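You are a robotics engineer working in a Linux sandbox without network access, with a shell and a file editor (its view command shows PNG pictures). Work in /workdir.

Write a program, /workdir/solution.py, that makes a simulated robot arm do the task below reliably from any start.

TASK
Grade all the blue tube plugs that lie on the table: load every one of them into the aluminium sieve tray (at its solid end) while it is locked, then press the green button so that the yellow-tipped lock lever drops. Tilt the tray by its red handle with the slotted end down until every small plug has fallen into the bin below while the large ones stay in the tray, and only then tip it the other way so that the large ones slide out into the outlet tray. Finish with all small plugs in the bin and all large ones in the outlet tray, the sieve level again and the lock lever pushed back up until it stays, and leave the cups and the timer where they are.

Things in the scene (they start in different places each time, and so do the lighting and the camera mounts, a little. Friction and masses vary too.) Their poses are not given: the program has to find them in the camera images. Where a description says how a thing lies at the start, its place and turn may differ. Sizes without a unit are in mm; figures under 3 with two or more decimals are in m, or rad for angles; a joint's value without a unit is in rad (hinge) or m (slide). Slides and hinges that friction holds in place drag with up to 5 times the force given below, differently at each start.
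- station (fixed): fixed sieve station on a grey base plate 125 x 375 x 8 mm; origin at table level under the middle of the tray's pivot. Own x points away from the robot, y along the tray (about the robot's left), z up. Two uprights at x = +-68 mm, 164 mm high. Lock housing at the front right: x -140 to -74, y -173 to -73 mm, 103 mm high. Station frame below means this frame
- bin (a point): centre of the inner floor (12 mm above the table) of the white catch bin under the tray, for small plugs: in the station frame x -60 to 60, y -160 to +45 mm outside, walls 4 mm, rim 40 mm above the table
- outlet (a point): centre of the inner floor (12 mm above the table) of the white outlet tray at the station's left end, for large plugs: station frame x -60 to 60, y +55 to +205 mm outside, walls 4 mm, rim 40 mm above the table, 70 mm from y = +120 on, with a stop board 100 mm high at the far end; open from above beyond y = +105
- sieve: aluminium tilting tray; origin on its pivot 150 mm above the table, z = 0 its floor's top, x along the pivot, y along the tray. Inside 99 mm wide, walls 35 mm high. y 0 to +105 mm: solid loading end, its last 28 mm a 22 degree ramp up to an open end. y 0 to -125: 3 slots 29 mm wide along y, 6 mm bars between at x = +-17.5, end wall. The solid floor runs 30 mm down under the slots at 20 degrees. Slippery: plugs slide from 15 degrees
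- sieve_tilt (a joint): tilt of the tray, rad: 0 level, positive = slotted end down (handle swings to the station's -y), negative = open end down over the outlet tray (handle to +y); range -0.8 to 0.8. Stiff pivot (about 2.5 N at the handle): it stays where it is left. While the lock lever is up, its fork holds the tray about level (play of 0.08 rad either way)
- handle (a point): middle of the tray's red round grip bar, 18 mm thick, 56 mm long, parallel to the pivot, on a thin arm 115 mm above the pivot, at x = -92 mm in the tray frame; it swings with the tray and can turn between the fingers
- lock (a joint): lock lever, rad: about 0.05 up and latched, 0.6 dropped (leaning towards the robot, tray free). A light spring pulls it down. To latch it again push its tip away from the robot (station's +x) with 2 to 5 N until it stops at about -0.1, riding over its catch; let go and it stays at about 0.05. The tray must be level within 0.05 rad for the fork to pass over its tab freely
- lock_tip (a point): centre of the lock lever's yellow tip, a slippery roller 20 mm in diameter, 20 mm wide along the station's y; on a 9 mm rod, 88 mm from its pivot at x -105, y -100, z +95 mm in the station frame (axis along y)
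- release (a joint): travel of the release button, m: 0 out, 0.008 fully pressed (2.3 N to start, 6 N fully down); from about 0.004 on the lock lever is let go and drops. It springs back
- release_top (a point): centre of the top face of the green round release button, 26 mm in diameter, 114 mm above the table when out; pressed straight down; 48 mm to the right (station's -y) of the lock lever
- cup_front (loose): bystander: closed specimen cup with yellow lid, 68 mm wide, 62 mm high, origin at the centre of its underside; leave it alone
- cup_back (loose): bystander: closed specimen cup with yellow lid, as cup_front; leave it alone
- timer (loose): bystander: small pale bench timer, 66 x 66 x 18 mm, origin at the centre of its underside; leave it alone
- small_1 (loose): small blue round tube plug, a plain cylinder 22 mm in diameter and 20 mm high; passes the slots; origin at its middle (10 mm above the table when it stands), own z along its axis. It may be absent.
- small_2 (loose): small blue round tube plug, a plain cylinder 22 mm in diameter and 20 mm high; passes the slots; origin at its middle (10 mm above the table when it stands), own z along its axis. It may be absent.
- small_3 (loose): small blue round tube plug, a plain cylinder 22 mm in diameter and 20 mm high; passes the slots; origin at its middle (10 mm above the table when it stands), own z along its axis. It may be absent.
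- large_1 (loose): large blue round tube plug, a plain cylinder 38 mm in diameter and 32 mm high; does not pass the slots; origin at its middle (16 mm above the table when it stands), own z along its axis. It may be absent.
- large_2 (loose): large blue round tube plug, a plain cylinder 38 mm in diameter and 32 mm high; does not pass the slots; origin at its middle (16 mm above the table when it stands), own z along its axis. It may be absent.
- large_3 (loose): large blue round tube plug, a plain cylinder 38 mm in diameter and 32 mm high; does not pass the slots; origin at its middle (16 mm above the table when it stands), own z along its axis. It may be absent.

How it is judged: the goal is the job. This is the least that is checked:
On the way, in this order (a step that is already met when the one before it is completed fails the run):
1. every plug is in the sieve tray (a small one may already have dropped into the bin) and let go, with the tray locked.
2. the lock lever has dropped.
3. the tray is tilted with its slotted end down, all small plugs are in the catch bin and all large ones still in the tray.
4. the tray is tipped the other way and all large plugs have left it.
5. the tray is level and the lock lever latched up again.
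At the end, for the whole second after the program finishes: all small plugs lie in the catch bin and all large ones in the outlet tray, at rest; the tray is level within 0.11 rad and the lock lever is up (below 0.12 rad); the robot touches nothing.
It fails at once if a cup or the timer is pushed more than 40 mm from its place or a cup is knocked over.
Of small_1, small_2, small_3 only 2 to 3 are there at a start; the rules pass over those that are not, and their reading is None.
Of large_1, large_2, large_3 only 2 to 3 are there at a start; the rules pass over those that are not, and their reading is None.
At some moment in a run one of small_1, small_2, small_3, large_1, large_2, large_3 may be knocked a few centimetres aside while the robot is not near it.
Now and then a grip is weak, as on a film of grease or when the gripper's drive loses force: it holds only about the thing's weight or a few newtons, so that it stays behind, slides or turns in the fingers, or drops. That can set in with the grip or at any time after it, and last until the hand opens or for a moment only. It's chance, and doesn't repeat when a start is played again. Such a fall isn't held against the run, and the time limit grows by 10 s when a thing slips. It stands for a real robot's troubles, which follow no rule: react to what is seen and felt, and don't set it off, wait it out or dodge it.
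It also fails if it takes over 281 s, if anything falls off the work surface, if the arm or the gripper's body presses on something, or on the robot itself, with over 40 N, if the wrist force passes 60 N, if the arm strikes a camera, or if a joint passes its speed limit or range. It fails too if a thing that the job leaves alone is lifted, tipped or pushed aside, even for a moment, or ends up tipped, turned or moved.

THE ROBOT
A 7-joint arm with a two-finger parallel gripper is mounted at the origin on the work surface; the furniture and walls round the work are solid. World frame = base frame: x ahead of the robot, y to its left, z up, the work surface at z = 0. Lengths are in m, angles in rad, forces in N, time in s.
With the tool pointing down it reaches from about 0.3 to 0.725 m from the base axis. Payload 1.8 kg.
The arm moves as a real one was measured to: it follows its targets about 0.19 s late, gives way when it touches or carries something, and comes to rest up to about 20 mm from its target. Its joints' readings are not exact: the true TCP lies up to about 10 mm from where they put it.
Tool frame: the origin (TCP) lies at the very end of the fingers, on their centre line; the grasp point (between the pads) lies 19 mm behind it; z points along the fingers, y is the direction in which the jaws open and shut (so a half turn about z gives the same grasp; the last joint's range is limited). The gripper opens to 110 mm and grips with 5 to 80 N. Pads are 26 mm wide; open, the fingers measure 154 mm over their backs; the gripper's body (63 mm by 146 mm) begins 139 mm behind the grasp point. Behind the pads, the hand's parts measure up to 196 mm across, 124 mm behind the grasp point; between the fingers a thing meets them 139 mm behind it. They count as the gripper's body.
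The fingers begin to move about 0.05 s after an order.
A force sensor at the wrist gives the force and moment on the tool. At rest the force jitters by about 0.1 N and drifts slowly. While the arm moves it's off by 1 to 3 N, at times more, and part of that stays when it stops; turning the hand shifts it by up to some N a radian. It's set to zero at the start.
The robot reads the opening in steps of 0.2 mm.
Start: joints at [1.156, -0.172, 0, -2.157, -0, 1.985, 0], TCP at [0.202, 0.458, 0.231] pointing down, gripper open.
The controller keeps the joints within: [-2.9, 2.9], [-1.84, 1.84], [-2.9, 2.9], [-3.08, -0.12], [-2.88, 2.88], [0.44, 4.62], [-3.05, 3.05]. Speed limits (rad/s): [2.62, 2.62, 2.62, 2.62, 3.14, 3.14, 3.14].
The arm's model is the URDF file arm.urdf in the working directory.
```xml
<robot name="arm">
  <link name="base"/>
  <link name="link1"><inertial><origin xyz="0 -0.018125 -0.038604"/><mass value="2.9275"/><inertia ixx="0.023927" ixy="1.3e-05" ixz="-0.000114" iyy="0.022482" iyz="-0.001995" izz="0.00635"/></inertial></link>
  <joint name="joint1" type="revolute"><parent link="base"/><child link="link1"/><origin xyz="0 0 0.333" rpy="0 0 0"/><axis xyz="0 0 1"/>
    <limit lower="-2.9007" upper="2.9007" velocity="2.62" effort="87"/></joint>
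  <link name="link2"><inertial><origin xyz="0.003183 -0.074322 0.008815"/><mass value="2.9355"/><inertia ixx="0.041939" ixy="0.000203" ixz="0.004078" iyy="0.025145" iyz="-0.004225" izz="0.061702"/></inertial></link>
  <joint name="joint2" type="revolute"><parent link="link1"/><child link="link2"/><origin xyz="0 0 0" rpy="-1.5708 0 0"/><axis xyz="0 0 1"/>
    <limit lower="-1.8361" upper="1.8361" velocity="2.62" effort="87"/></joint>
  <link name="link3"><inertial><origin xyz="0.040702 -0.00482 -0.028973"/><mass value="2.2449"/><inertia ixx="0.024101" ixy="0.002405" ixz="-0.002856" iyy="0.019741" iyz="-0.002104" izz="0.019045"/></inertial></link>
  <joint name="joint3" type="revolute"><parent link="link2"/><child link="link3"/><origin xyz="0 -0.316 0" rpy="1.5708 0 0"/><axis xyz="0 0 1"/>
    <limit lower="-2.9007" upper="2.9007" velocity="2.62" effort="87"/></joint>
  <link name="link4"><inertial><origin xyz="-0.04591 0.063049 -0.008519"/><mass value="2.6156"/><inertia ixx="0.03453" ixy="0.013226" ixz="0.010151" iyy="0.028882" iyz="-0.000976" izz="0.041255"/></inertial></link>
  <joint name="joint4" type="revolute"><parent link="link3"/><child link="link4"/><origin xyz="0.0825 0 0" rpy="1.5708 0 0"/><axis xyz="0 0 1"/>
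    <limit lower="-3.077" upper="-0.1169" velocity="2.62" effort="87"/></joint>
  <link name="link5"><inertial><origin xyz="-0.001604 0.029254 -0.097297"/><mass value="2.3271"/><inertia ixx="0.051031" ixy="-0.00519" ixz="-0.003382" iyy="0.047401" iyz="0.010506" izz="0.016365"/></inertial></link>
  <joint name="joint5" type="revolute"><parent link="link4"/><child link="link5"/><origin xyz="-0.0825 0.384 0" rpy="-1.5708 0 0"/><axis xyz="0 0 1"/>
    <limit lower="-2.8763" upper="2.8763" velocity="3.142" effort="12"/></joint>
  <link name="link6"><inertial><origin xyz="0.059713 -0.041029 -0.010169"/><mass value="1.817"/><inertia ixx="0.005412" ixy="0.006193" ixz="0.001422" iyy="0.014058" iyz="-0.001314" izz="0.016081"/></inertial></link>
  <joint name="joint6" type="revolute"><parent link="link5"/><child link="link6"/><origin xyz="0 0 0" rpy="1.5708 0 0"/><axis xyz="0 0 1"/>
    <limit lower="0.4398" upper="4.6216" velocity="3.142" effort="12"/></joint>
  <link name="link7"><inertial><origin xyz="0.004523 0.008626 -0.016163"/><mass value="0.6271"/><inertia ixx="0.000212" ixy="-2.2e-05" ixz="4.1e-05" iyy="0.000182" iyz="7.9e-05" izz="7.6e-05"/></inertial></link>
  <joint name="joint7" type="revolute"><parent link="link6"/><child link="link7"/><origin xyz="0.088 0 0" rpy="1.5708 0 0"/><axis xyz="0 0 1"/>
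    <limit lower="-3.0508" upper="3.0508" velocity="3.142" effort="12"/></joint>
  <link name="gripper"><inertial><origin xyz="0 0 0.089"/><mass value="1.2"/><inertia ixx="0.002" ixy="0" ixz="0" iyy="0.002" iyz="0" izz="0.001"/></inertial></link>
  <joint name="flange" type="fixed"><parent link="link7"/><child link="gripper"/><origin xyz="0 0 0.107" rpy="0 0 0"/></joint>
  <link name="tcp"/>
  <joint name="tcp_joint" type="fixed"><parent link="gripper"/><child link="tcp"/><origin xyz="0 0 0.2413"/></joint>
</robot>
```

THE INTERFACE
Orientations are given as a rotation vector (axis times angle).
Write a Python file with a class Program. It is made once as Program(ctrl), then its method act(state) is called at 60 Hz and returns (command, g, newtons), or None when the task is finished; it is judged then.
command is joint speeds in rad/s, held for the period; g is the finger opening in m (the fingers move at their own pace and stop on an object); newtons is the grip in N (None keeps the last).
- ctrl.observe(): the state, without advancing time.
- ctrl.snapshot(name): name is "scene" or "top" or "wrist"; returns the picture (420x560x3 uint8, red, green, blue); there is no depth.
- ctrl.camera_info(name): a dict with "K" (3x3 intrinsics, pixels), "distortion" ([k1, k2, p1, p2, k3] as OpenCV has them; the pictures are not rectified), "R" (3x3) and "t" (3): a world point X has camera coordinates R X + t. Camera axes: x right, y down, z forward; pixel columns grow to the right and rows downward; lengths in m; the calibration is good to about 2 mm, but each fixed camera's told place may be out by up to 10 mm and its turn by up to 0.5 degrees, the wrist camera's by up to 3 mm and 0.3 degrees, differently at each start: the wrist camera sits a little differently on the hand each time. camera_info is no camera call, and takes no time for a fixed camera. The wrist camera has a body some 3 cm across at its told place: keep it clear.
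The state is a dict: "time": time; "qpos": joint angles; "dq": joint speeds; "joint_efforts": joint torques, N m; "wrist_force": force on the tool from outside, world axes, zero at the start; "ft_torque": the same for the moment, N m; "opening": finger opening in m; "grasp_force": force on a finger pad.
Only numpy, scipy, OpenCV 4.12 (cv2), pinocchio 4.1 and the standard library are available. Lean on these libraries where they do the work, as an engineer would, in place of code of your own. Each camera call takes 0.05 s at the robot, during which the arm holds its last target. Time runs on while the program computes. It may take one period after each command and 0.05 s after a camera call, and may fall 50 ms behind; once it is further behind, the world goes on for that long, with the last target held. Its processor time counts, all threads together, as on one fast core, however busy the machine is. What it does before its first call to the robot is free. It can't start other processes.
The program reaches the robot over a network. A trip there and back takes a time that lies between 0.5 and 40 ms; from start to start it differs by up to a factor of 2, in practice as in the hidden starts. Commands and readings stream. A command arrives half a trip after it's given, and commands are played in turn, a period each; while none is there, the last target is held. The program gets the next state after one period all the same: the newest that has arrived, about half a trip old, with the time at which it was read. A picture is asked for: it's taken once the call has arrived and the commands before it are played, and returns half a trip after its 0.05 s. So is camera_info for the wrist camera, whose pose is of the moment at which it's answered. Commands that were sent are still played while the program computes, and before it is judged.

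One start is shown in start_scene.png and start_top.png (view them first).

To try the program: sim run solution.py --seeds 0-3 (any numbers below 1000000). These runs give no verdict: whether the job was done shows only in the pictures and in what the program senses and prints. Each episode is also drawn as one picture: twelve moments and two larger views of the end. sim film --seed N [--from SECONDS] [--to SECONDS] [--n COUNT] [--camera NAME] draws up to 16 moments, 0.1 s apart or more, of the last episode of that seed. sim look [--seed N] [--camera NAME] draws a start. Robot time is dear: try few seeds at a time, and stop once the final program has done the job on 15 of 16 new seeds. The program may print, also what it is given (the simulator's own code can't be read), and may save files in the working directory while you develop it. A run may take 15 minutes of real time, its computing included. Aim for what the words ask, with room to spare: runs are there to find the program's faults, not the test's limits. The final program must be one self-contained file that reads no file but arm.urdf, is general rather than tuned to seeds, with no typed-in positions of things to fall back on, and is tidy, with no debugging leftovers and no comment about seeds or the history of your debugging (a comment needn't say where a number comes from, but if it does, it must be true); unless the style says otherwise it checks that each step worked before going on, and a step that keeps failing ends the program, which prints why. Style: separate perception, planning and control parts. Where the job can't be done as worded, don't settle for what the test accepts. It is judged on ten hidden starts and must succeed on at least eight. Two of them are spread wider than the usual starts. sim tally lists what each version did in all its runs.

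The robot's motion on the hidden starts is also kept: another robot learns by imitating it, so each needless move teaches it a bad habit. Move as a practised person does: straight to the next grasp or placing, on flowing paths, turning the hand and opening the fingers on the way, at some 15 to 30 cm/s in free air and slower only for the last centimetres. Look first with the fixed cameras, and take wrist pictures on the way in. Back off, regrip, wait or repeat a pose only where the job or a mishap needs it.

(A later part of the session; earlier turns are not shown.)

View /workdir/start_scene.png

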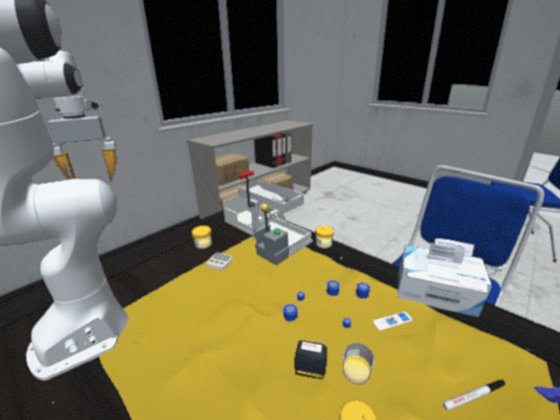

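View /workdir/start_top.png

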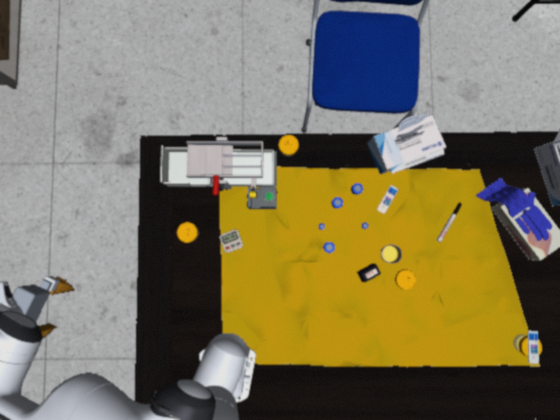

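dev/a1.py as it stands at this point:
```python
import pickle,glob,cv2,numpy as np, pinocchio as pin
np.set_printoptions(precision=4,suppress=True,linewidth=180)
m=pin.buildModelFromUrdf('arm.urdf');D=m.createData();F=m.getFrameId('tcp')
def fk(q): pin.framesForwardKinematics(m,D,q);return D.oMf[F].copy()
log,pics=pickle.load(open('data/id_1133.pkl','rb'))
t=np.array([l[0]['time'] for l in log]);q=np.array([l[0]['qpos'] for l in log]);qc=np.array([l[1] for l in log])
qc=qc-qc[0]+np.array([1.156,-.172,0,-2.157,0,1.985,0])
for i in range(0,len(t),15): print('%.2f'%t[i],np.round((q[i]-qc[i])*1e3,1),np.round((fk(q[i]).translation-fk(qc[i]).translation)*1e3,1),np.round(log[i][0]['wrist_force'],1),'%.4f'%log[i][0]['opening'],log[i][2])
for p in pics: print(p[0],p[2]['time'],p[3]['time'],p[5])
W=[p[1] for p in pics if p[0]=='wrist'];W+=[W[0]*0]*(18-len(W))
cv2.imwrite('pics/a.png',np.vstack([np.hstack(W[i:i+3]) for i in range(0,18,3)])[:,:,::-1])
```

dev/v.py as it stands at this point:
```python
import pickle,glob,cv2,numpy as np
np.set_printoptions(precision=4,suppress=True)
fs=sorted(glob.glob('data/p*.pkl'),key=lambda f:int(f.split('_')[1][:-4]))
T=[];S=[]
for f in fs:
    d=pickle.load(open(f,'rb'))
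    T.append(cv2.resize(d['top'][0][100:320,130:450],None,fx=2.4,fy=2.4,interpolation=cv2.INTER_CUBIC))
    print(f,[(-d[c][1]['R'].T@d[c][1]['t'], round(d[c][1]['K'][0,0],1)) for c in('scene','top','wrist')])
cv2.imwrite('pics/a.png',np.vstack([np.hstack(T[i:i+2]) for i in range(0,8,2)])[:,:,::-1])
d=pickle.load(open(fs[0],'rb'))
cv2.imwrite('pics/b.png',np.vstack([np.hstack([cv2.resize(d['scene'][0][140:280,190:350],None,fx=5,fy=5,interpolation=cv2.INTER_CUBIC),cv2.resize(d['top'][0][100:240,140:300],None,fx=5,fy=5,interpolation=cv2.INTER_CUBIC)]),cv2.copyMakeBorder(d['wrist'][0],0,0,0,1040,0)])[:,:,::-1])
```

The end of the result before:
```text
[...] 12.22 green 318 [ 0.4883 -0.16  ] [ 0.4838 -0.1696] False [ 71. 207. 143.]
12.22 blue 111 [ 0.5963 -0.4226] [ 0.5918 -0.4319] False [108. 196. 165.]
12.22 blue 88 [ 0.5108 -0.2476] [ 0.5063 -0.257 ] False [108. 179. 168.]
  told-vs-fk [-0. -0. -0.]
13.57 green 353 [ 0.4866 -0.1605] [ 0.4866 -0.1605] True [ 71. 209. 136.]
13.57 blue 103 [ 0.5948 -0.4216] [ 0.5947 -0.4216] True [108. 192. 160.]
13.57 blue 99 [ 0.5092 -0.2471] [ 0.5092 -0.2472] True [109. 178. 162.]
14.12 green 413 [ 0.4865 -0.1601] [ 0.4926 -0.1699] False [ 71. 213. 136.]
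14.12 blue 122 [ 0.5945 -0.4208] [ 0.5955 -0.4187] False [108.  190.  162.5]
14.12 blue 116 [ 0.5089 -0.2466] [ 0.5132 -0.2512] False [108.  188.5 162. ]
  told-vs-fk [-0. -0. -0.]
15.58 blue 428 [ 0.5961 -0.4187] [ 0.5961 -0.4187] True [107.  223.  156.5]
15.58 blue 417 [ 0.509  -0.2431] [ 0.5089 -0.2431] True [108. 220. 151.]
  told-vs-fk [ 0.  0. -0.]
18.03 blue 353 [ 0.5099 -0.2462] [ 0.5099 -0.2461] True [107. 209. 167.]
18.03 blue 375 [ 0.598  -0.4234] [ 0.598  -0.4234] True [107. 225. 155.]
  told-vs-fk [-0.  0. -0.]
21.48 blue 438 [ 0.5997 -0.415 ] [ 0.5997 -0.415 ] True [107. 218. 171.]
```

```bash
cd /workdir; cat > dev/a3.py <<'E'
exec(open('dev/a1.py').read().split("for i in range(0,len(t),15)")[0])
from scipy.optimize import least_squares
c0=pics[2][4];T0=fk(pics[2][3]['qpos']);M=T0.inverse()*pin.SE3(c0['R'],c0['t']).inverse()
K,dist=c0['K'],c0['distortion']
L={'red':([.524,-.01],.265),'green':([.497,-.158],.114),'s1':([.515,-.247],.02),'s2':([.598,-.422],.02),'l1':([.435,-.283],.032),'l2':([.497,-.455],.032),'l3':([.416,-.507],.032)}
names=list(L);obs=[]
for n,im,s0,s1,ci,_ in pics[3:-1]:
    h=cv2.cvtColor(im,cv2.COLOR_RGB2HSV);H,S,V=[h[...,i].astype(int) for i in range(3)]
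    C=fk(s0['qpos'])*M
    for nm,mk in(('red',((H<6)|(H>172))&(S>150)&(V>40)),('green',(H>50)&(H<85)&(S>90)&(V>60)),('b',(H>102)&(H<120)&(S>120))):
        cs,hi=cv2.findContours(mk.astype('u1'),cv2.RETR_CCOMP,cv2.CHAIN_APPROX_NONE)
        for c,hh in zip(cs,hi[0] if cs else []):
            mm=cv2.moments(c)
            if (nm=='b')!=(hh[3]>=0) or mm['m00']<(25 if nm=='b' else 200 if nm=='green' else 1000):continue
            uv=np.array([mm['m10'],mm['m01']])/mm['m00'];nn=cv2.undistortPoints(uv[None,None],K,dist)[0,0];r=C.rotation@np.r_[nn,1]
            for k,(xy,z) in L.items():
                p=C.translation+r*(z-C.translation[2])/r[2]
                if np.linalg.norm(p[:2]-xy)<.025 and (k==nm or (nm=='b' and k[0] in 'sl')): obs.append((s0,names.index(k),nn,bool(ci)))
print(len(obs))
def res(x,sq,sg):
    o=[]
    for s,k,nn,still in obs:
        g=pin.computeGeneralizedGravity(m,D,s['qpos']).copy()
        C=fk(s['qpos']+x[:7]*sq-g*x[27]*sg)*M*pin.exp6(x[7:13]*np.r_[[.0015]*3,[.0025]*3])
        p=C.inverse().act(np.r_[x[13+2*k:15+2*k],L[names[k]][1]]);o+=list((p[:2]/p[2]-nn)*338/.5)
    return np.r_[o,x[:13],x[27]]
for sq,sg in((0,0),(.005,0),(.015,0),(.005,1e-4)):
    r=least_squares(res,np.r_[np.zeros(13),np.ravel([L[k][0] for k in names]),0],args=(sq,sg));e=r.fun[:-14].reshape(-1,2)*.5
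    print(sq,'rms px',e.std(0),'dq',r.x[:7]*sq,'mount',r.x[7:13],r.x[27]*sg,r.x[13:27])
    print('   tcp err',[fk(s['qpos']+r.x[:7]*sq).translation-fk(s['qpos']).translation for s in (obs[0][0],obs[-1][0])])
for (s,k,nn,still),ee in zip(obs,e):print('%.2f'%s['time'],names[k],still,ee)
for i,p in enumerate(pics):
    if p[4] is not None and p[0]=='wrist':pass
cv2.imwrite('pics/b.png',np.vstack([cv2.resize(pics[i][1][200:420,130:430],None,fx=4,fy=4,interpolation=cv2.INTER_CUBIC)[:,:,::-1] for i in (2,16)]))
E
python3 dev/a3.py
```

View /workdir/pics/b.png

```text
55
0 rms px [1.0371 0.6157] dq [0. 0. 0. 0. 0. 0. 0.] mount [ 3.5116 -2.2662 -0.9942 -0.7219 -5.7529 11.5633] 0.0 [ 0.5279 -0.0105  0.4952 -0.1568  0.5154 -0.2453  0.5958 -0.4218  0.4333 -0.2808  0.491  -0.457   0.4097 -0.5101]
   tcp err [array([0., 0., 0.]), array([0., 0., 0.])]
0.005 rms px [0.4679 0.2712] dq [ 0.      0.001   0.0015 -0.0126  0.0115 -0.0064  0.0151] mount [ 0.2963 -0.0715 -1.2167  0.7493  0.5197  1.6393] 0.0 [ 0.5205 -0.0053  0.4876 -0.1498  0.5074 -0.2373  0.5883 -0.4095  0.4265 -0.2744  0.4863 -0.445   0.4071 -0.4977]
   tcp err [array([-0.0074,  0.0029, -0.0071]), array([-0.0057,  0.0081, -0.0064])]
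0.015 rms px [0.4483 0.2794] dq [-0.     -0.0053  0.004  -0.0213  0.0113 -0.0034  0.0188] mount [ 0.3681 -0.1953 -0.7615  0.4755  0.2878  0.2344] 0.0 [ 0.519  -0.004   0.4866 -0.1479  0.5064 -0.235   0.5875 -0.4067  0.4257 -0.2723  0.4858 -0.4424  0.407  -0.4951]
   tcp err [array([-0.0094,  0.0036, -0.0078]), array([-0.0065,  0.0105, -0.0061])]
0.005 rms px [0.4689 0.2706] dq [ 0.     -0.0005  0.0011 -0.0121  0.0116 -0.006   0.0151] mount [ 0.3098 -0.0657 -1.2819  0.6823  0.4962  1.6305] 3.928343332531539e-05 [ 0.5204 -0.0055  0.4875 -0.1499  0.5072 -0.2374  0.5879 -0.4096  0.4262 -0.2745  0.486  -0.445   0.4068 -0.4978]
   tcp err [array([-0.007 ,  0.0028, -0.0061]), array([-0.0052,  0.0074, -0.0053])]
3.51 red True [-0.572  0.414]
3.51 l1 True [-0.0477 -0.0657]
3.51 s1 True [-0.1925 -0.3279]
4.16 red False [-0.9191  0.1778]
4.16 green False [0.7071 0.7513]
4.16 l1 False [-0.0495 -0.1695]
4.16 s1 False [-0.1575 -0.2243]
5.71 red True [ 0.5285 -0.9075]
5.71 green True [1.1558 0.0445]
5.71 l2 True [ 0.0862 -0.131 ]
5.71 s1 True [ 0.1038 -0.1965]
5.71 s2 True [ 0.2052 -0.2687]
7.67 green True [0.7284 0.6946]
7.67 l1 True [-0.2114 -0.0398]
7.67 s1 True [-0.1344  0.026 ]
9.62 green True [1.1666 0.7987]
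9.62 l1 True [-0.3243 -0.2638]
10.87 red False [-0.0088  0.1799]
10.87 l1 False [-0.183  -0.0595]
10.87 s1 False [-0.3861  0.0368]
11.32 l1 False [-0.0553 -0.0337]
11.32 s1 False [-0.2488 -0.0733]
11.32 s2 False [-0.2931  0.0026]
11.78 red False [ 0.9892 -0.2628]
11.78 green False [-0.3078 -0.1166]
11.78 l3 False [-0.18   -0.1064]
11.78 l2 False [ 0.0465 -0.1523]
11.78 s1 False [-0.0584  0.1181]
11.78 s2 False [0.0488 0.0282]
12.22 green False [-0.892  -0.3268]
12.22 l3 False [ 0.1747 -0.0426]
12.22 l1 False [0.4887 0.2459]
12.22 l2 False [0.083  0.1988]
12.22 s1 False [0.2863 0.0821]
12.22 s2 False [0.11   0.0802]
13.57 green True [-1.2333 -0.4074]
13.57 l3 True [ 0.0848 -0.0506]
13.57 l2 True [0.0265 0.0317]
13.57 s1 True [0.4754 0.095 ]
13.57 s2 True [0.0005 0.1918]
14.12 green False [-1.3496 -0.4382]
14.12 l3 False [ 0.3238 -0.001 ]
14.12 l2 False [ 0.1804 -0.0611]
14.12 s1 False [ 0.3281 -0.0412]
14.12 s2 False [ 0.0573 -0.0099]
15.58 l3 True [-0.1757  0.0479]
15.58 l2 True [-0.1221 -0.0281]
15.58 s1 True [ 0.2022 -0.0927]
15.58 s2 True [-0.0587 -0.0447]
18.03 s2 True [0.0733 0.0381]
18.03 l1 True [-0.019   0.2448]
18.03 s1 True [-0.2918 -0.1189]
21.48 s2 True [0.0417 0.0772]
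21.48 l2 True [0.0385 0.124 ]
21.48 l3 True [0.0184 0.0665]
```

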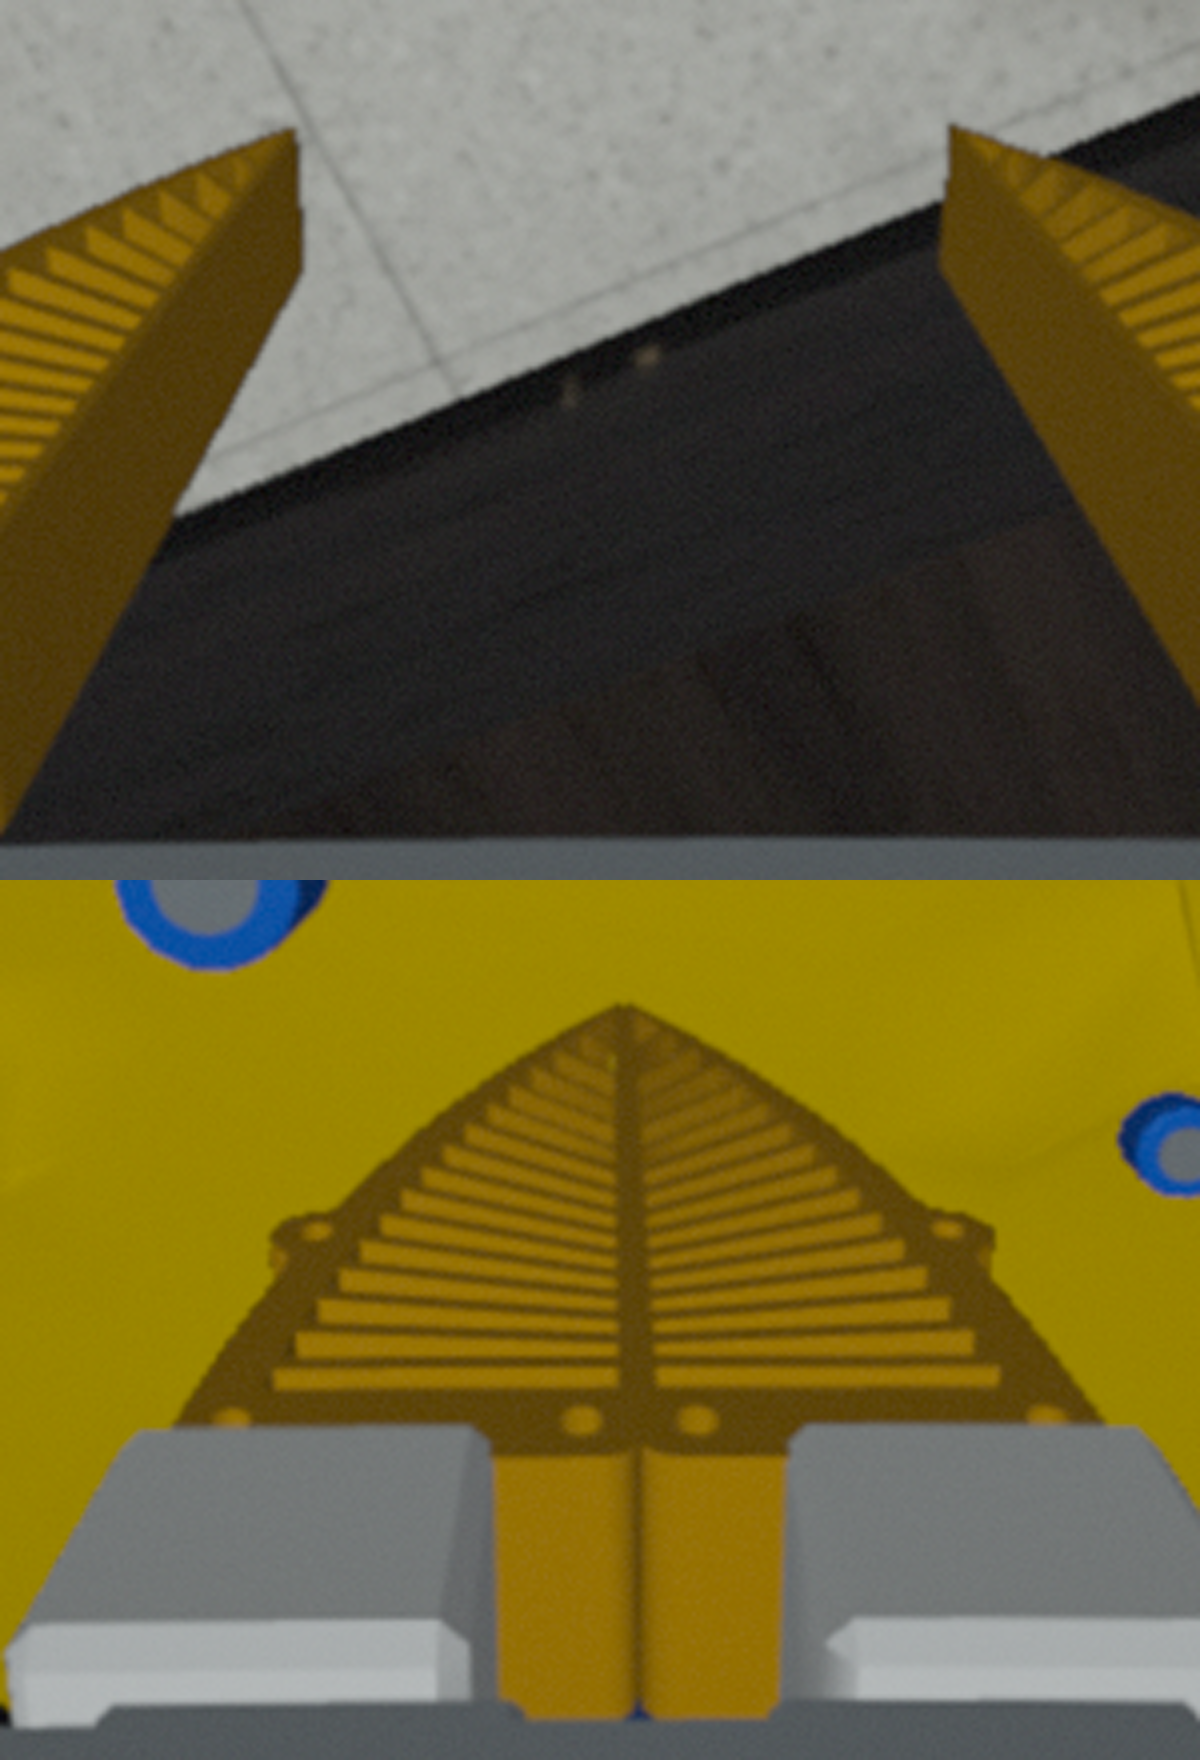

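```bash
cd /workdir; cat > dev/a4.py <<'E'
exec(open('dev/a1.py').read().split("for i in range(0,len(t),15)")[0])
from scipy.optimize import least_squares
c0=pics[2][4];T0=fk(pics[2][3]['qpos']);M=T0.inverse()*pin.SE3(c0['R'],c0['t']).inverse()
K,dist=c0['K'],c0['distortion']
def ray(uv): return M.rotation@np.r_[cv2.undistortPoints(np.array([[uv]],float),K,dist)[0,0],1]
for X,Y in [(625,1005),(530,1062),(430,1135),(335,1212),(272,1240),(250,1318),(175,1425),(0,1660),(495,1455)]:
    r=ray((130+X/4-.375,200+(Y-880)/4-.375));print((M.translation+r*(.013-M.translation[0])/r[0])*1e3)
for f in sorted(glob.glob('data/p*.pkl')):
    im=pickle.load(open(f,'rb'))['wrist'][0][215:275,180:390].astype(np.float32)
    w=cv2.resize((im[...,0]-im[...,2])/(im.sum(2)+30),None,fx=4,fy=4,interpolation=cv2.INTER_LINEAR)>.17
    yy,xx=np.nonzero(w);o=[]
    for s in(-1,1):
        k=(xx-420)*s>0;i=np.argmin(yy[k]+s*xx[k]*.6);uv=(180+xx[k][i]/4-.375,215+yy[k][i]/4-.375);r=ray(uv);o+=[np.array(uv),(M.translation+r*(0-M.translation[2])/r[2])[:2]*1e3]
    print(*o)
tt=np.arange(0.3,t[-1],1/120)
tc=np.ravel(np.c_[t,np.r_[t[1:],t[-1]+1]-1/60+1e-6]);
for j in (0,1,3,5,6):
    y=np.interp(tt,t,q[:,j])
    ts=np.ravel(np.c_[np.r_[t[1:],t[-1]+1/60]-1/60,np.r_[t[1:],t[-1]+1/60]-1e-6]);us=np.ravel(np.c_[np.r_[qc[0,j],qc[:-1,j]],qc[:,j]])
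    def sim(x):
        d,tau,f,b,t2=x;u=np.interp(tt-d,ts,us)+b;z=y[0];o=[];w=u[0]
        for a in u:
            w+=(a-w)*(1-np.exp(-1/120/t2))
            e=w-z;z+=(e-min(max(e,-f),f))/tau/120;o.append(z)
        return np.array(o)-y
    r=least_squares(sim,[.03,.13,.01,0,.03],x_scale=[.01,.01,.001,.001,.01],bounds=([-.02,.01,0,-1,.001],[1,1,1,1,1]));print(j+1,r.x,r.fun.std())
im=pics[13][1];h=cv2.cvtColor(im,cv2.COLOR_RGB2HSV_FULL);a=im.astype(int)
n,l,st,c=cv2.connectedComponentsWithStats((a[...,2]-a[...,0]>30).astype('u1'))
for i in range(1,n):
    if st[i,4]>20:print(c[i],st[i,4],np.median(im[l==i],0),np.median(h[l==i],0))
E
python3 dev/a4.py
```

```text
[13.     -0.1892 -7.0919]
[ 13.     -14.2788 -34.7522]
[ 13.     -25.303  -61.7742]
[ 13.     -32.9724 -83.418 ]
[ 13.     -38.3369 -89.9984]
[  13.      -36.528  -105.7364]
[  13.      -38.302  -122.5078]
[  13.      -41.5974 -147.472 ]
[  13.      -11.4072 -126.6299]
[201.125 229.625] [ 11.6575 -58.2294] [367.625 229.625] [11.7064 55.8345]
[203.125 231.375] [ 10.4012 -56.9336] [367.625 232.375] [ 9.7337 55.952 ]
[199.125 231.625] [ 10.2229 -59.6809] [364.375 231.875] [10.0899 53.7101]
[202.375 232.375] [  9.6824 -57.4877] [367.875 231.375] [10.4522 56.0799]
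[202.125 228.125] [ 12.731  -57.4847] [366.125 227.875] [12.9564 54.7382]
[200.375 230.625] [ 10.9406 -58.7838] [365.875 229.625] [11.7049 54.641 ]
[203.125 225.625] [ 14.5152 -56.701 ] [367.875 225.875] [14.3839 55.8448]
[202.125 230.625] [ 10.9401 -57.5871] [368.875 230.375] [11.1703 56.7194]
1 [0.1197 0.0384 0.0057 0.0004 0.031 ] 0.0022837676577304724
2 [0.1411 0.1533 0.0092 0.0045 0.001 ] 0.01339139264686451
4 [ 0.1027  0.1226  0.0237 -0.0243  0.001 ] 0.006883556509748653
6 [0.0908 0.0771 0.0188 0.0187 0.0406] 0.0038996610563017476
7 [ 0.0541  0.1002  0.0156 -0.0013  0.0528] 0.0029873625222596643
[454.2753  17.326 ] 730 [ 86.5 137.  168. ] [144.  122.5 168. ]
[476.5      4.6562] 32 [146.  163.5 178. ] [147.  47. 178.]
[423.8872  67.1593] 860 [17. 65. 98.] [145. 210.  98.]
[482.3115  30.3279] 61 [148. 166. 181.] [147.  46. 181.]
[484.0561  85.9286] 196 [ 98.  142.  167.5] [144.  105.  167.5]
[345.2703 108.3919] 148 [ 50.  89. 156.] [155.  173.5 156. ]
[452.9422 139.2891] 294 [ 40. 110. 169.] [146. 194. 169.]
[436.76  165.775] 200 [103. 136. 157.] [141.   89.5 157. ]
[227.7165 169.3937] 127 [ 55.  94. 157.] [155. 164. 157.]
[368.9011 180.0539] 445 [ 21.  83. 160.] [153. 220. 160.]
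[142.8229 200.5277] 271 [ 23. 137.  65.] [101. 212. 137.]
[254.9544 220.9169] 373 [ 26.  86. 157.] [153. 213. 157.]
[402.2931 230.5754] 464 [ 16.  80. 154.] [153. 226. 154.]
```

```bash
cd /workdir; cat > dev/a5.py <<'E'
exec(open('dev/a1.py').read().split("for i in range(0,len(t),15)")[0])
dq=np.array([l[0]['dq'] for l in log]);eff=np.array([l[0]['joint_efforts'] for l in log])
ts=np.ravel(np.c_[np.r_[t[1:],t[-1]+1/60]-1/60,np.r_[t[1:],t[-1]+1/60]-1e-6]);us=np.stack([np.r_[qc[:1],qc[:-1]],qc],1).reshape(-1,7)
I=lambda a,tt,tx=t:np.stack([np.interp(tt,tx,a[:,j]) for j in range(7)],1)
G=np.array([pin.computeGeneralizedGravity(m,D,x).copy() for x in q]);A=np.gradient(dq,t,axis=0)
MA=np.array([pin.rnea(m,D,x,v,a).copy() for x,v,a in zip(q,dq,A)])-G
print((eff-G)[::60])
for fr in('gripper','tcp'):
  Js=np.array([pin.computeFrameJacobian(m,D,x,m.getFrameId(fr),pin.LOCAL_WORLD_ALIGNED).copy() for x in q])
  P=np.einsum('nki,nkj->nij',Js[:,:3],Js[:,:3]);R=np.einsum('nki,nkj->nij',Js[:,3:],Js[:,3:])
  for d in (0,.01,.02,.03,.045,.06,.08,.1):
    e=I(us,t-d,ts)-q
    mv=lambda M,v:np.einsum('nij,nj->ni',M,v)[...,None]
    dg=lambda v:v[:,:,None]*np.eye(7)
    X=np.concatenate([dg(e),mv(P,e),mv(R,e),-dg(dq),-mv(P,dq),-mv(R,dq),dg(e*0+1)],2).reshape(-1,25);y=(eff-G).ravel()
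    c=np.linalg.lstsq(X,y,rcond=None)[0];print(fr,d,(X@c-y).std().round(3),c.round(1))
for j in (0,1,3,5,6):
    k=abs(dq[:,j])>.02;X=np.c_[np.sign(dq[:,j]),dq[:,j],MA[:,j],A[:,j],np.ones(len(t))][k];y=(eff-G)[k,j]
    c=np.linalg.lstsq(X,y,rcond=None)[0];print(j+1,c,(X@c-y).std())
E
python3 dev/a5.py
```

```text
[[-0.0064 -0.7775 -0.0327  1.1342  0.0171  0.2936  0.0049]
 [-1.7076 -2.9081 -1.6946  1.2116 -0.1511 -0.278   0.4285]
 [-0.4136 -0.7871  0.0565  2.7338 -0.0141 -0.2522  0.3685]
 [-0.1373 -0.943   0.652   2.7661  0.103  -0.247   0.3674]
 [ 0.7414 -0.8485  0.8396  2.7431 -0.0441  0.2621 -0.3636]
 [ 0.0422 -1.1662  0.5616  2.7072  0.0071  0.076  -0.3247]
 [ 2.3879  0.1083  1.9773  2.7827  0.4428 -0.2449  0.3934]
 [-0.015  -1.1894 -0.4076  2.7185  0.0655 -0.2676  0.3717]
 [-0.0159 -0.4606 -0.404   0.5351  0.066   0.8667  0.3707]
 [-0.0157 -2.8553 -0.405   1.4765  0.0803  0.9448  0.3642]
 [ 0.4456 -0.1422  0.1322  0.5268 -0.0053 -0.4191 -0.3611]
 [-1.924  -3.2733 -1.6932  0.9309 -0.3393  0.7235 -0.3751]
 [-0.0065 -1.2884  0.4471  2.7339  0.003   0.8382 -0.3452]
 [-0.3658 -1.0478  0.2309  2.697  -0.028   0.7862 -0.3681]
 [-0.3592 -5.4284  0.2533  3.3136 -0.0988  1.194  -0.365 ]
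 [-0.3298 -3.0882  0.2868  1.8293 -0.1335  0.9207 -0.4092]
 [-0.4084 -3.0875  0.2162  1.8236 -0.0901  0.9167 -0.3272]
 [-0.3596 -3.0953  0.2585  1.8248 -0.1206  0.9179 -0.3737]
 [-0.8747 -3.0859 -0.2449  1.8246  0.2092  0.9246  0.5125]
 [-0.7582 -3.0821 -0.1323  1.817   0.1467  0.9146  0.3767]
 [-0.7759 -3.0884 -0.1486  1.815   0.1609  0.9264  0.3616]
 [-0.4075 -2.9507  0.1444  2.2078  0.1635  0.9289  0.3758]
 [ 0.488  -1.4388  0.5312  2.373   0.1578  0.6349  0.3668]
 [ 0.5902 -1.8368  0.4302  1.2221  0.155   0.5917  0.3699]
 [ 0.6485 -2.4571  0.4638  1.5808  0.1464  0.5334  0.3649]
 [ 0.6544 -3.1073  0.468   2.1158  0.1451  0.0973  0.3648]
 [-0.9073 -3.2613 -0.7382  0.7478  0.0832  0.0757  0.2734]
 [-1.0063 -3.1412 -0.8044  1.0056  0.0555  0.1396  0.1994]
 [-0.738  -2.7764 -0.5517  1.9547 -0.0332  0.1743 -0.085 ]
 [-0.7455 -0.8012 -0.5616  0.7467 -0.0349  0.5664 -0.0735]]
gripper 0 0.248 [ 27.   32.7  57.8  21.6 441.8  21.7   8.5 226.    8.6   6.    7.2   9.6   5.4  -5.8   3.3   1.6  29.    1.6  -0.   -1.3   0.    0.6   0.    0.5   0. ]
gripper 0.01 0.227 [ 28.5  32.7  56.8  22.6 458.7  22.4   9.2 246.4   9.5   6.    7.3   9.3   5.6  -5.7   3.3   1.6  30.1   1.7  -0.   -1.2   0.    0.5   0.    0.5   0. ]
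gripper 0.02 0.203 [ 30.3  32.6  55.7  23.6 472.   23.1   9.7 269.4  10.6   5.9   7.3   8.8   5.9  -5.6   3.2   1.7  31.3   1.8  -0.   -1.1   0.    0.4   0.    0.5   0. ]
gripper 0.03 0.174 [ 32.4  32.1  54.2  24.4 478.   23.7  10.1 295.6  11.7   5.9   7.3   8.    6.   -5.4   3.1   1.6  32.5   1.9  -0.   -1.    0.    0.2   0.    0.4   0. ]
gripper 0.045 0.122 [ 36.1  31.   51.5  25.6 477.8  24.4  10.1 340.1  13.5   5.8   7.2   6.5   6.2  -4.4   2.9   1.5  34.3   2.   -0.   -0.8   0.    0.    0.    0.4  -0. ]
gripper 0.06 0.065 [ 39.5  29.7  48.8  26.4 470.7  24.7   9.6 388.4  15.3   5.5   7.2   5.1   6.4  -2.9   2.6   1.3  35.4   2.1   0.   -0.6   0.   -0.2   0.    0.3  -0. ]
gripper 0.08 0.097 [ 40.5  28.7  46.7  27.  432.4  24.9   8.3 446.3  17.2   4.7   7.2   5.5   6.4   0.4   2.2   0.9  34.2   2.    0.   -0.3   0.   -0.4   0.    0.3  -0. ]
gripper 0.1 0.203 [ 36.1  29.5  48.   26.6 376.2  25.1   7.1 481.3  17.9   3.4   7.5   8.9   6.    2.4   1.6   0.6  28.8   1.7  -0.   -0.1   0.   -0.6   0.    0.2   0. ]
tcp 0 0.275 [  35.    44.2   58.8   18.  3043.2   21.    11.8  193.1    4.2    7.2    8.    -2.     4.2   -7.5    3.4    2.3   25.2    0.7   -0.1   -1.3   -0.     0.5    0.1    0.3    0. ]
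tcp 0.01 0.263 [  37.6   45.3   58.9   18.7 2959.7   21.8   13.   207.     4.4    7.3    8.    -2.4    4.4   -7.5    3.4    2.4   25.6    0.7   -0.    -1.2   -0.     0.4    0.1    0.3    0. ]
tcp 0.02 0.251 [  40.5   46.4   59.    19.4 2850.5   22.5   14.2  222.     4.6    7.3    8.1   -2.9    4.6   -7.3    3.4    2.5   26.     0.6   -0.    -1.1   -0.     0.4    0.1    0.3    0. ]
tcp 0.03 0.238 [  43.9   47.5   59.    19.9 2710.4   23.1   15.3  238.2    4.7    7.4    8.1   -3.7    4.7   -7.     3.3    2.5   26.3    0.6   -0.    -1.    -0.     0.3    0.1    0.3   -0. ]
tcp 0.045 0.223 [  49.4   48.9   58.8   20.5 2461.6   23.9   16.6  263.7    4.9    7.5    8.    -5.     4.8   -4.8    3.1    2.5   26.4    0.6   -0.    -0.9   -0.     0.1    0.1    0.2   -0. ]
tcp 0.06 0.222 [  54.5   50.2   58.9   20.8 2193.8   24.3   17.4  288.2    5.     7.3    7.9   -5.9    4.8   -1.3    2.9    2.4   25.9    0.5   -0.    -0.8   -0.    -0.     0.1    0.2   -0. ]
tcp 0.08 0.256 [  56.8   52.2   59.9   20.7 1825.7   24.7   17.9  311.5    5.     6.4    7.7   -5.7    4.6    6.     2.4    2.1   23.1    0.4   -0.    -0.6   -0.1   -0.1    0.1    0.1   -0. ]
tcp 0.1 0.318 [  52.4   54.4   62.6   19.9 1539.5   25.    17.7  317.9    4.6    4.9    7.5   -3.6    4.1    9.5    2.     1.8   17.9    0.3   -0.    -0.6   -0.1   -0.1    0.1    0.1   -0. ]
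1 [0.8128 0.3378 0.9304 0.2547 0.1613] 0.19748008549410137
2 [ 1.166  -0.26    0.9818  0.2067 -1.9919] 0.3390529410655815
4 [0.8508 0.6255 0.9693 0.137  1.8288] 0.15161357031956033
6 [ 0.6017 -0.0978  0.9425  0.0278  0.3403] 0.019656920071124122
7 [0.3672 0.0478 3.6622 0.0404 0.0085] 0.01650239411455805
```

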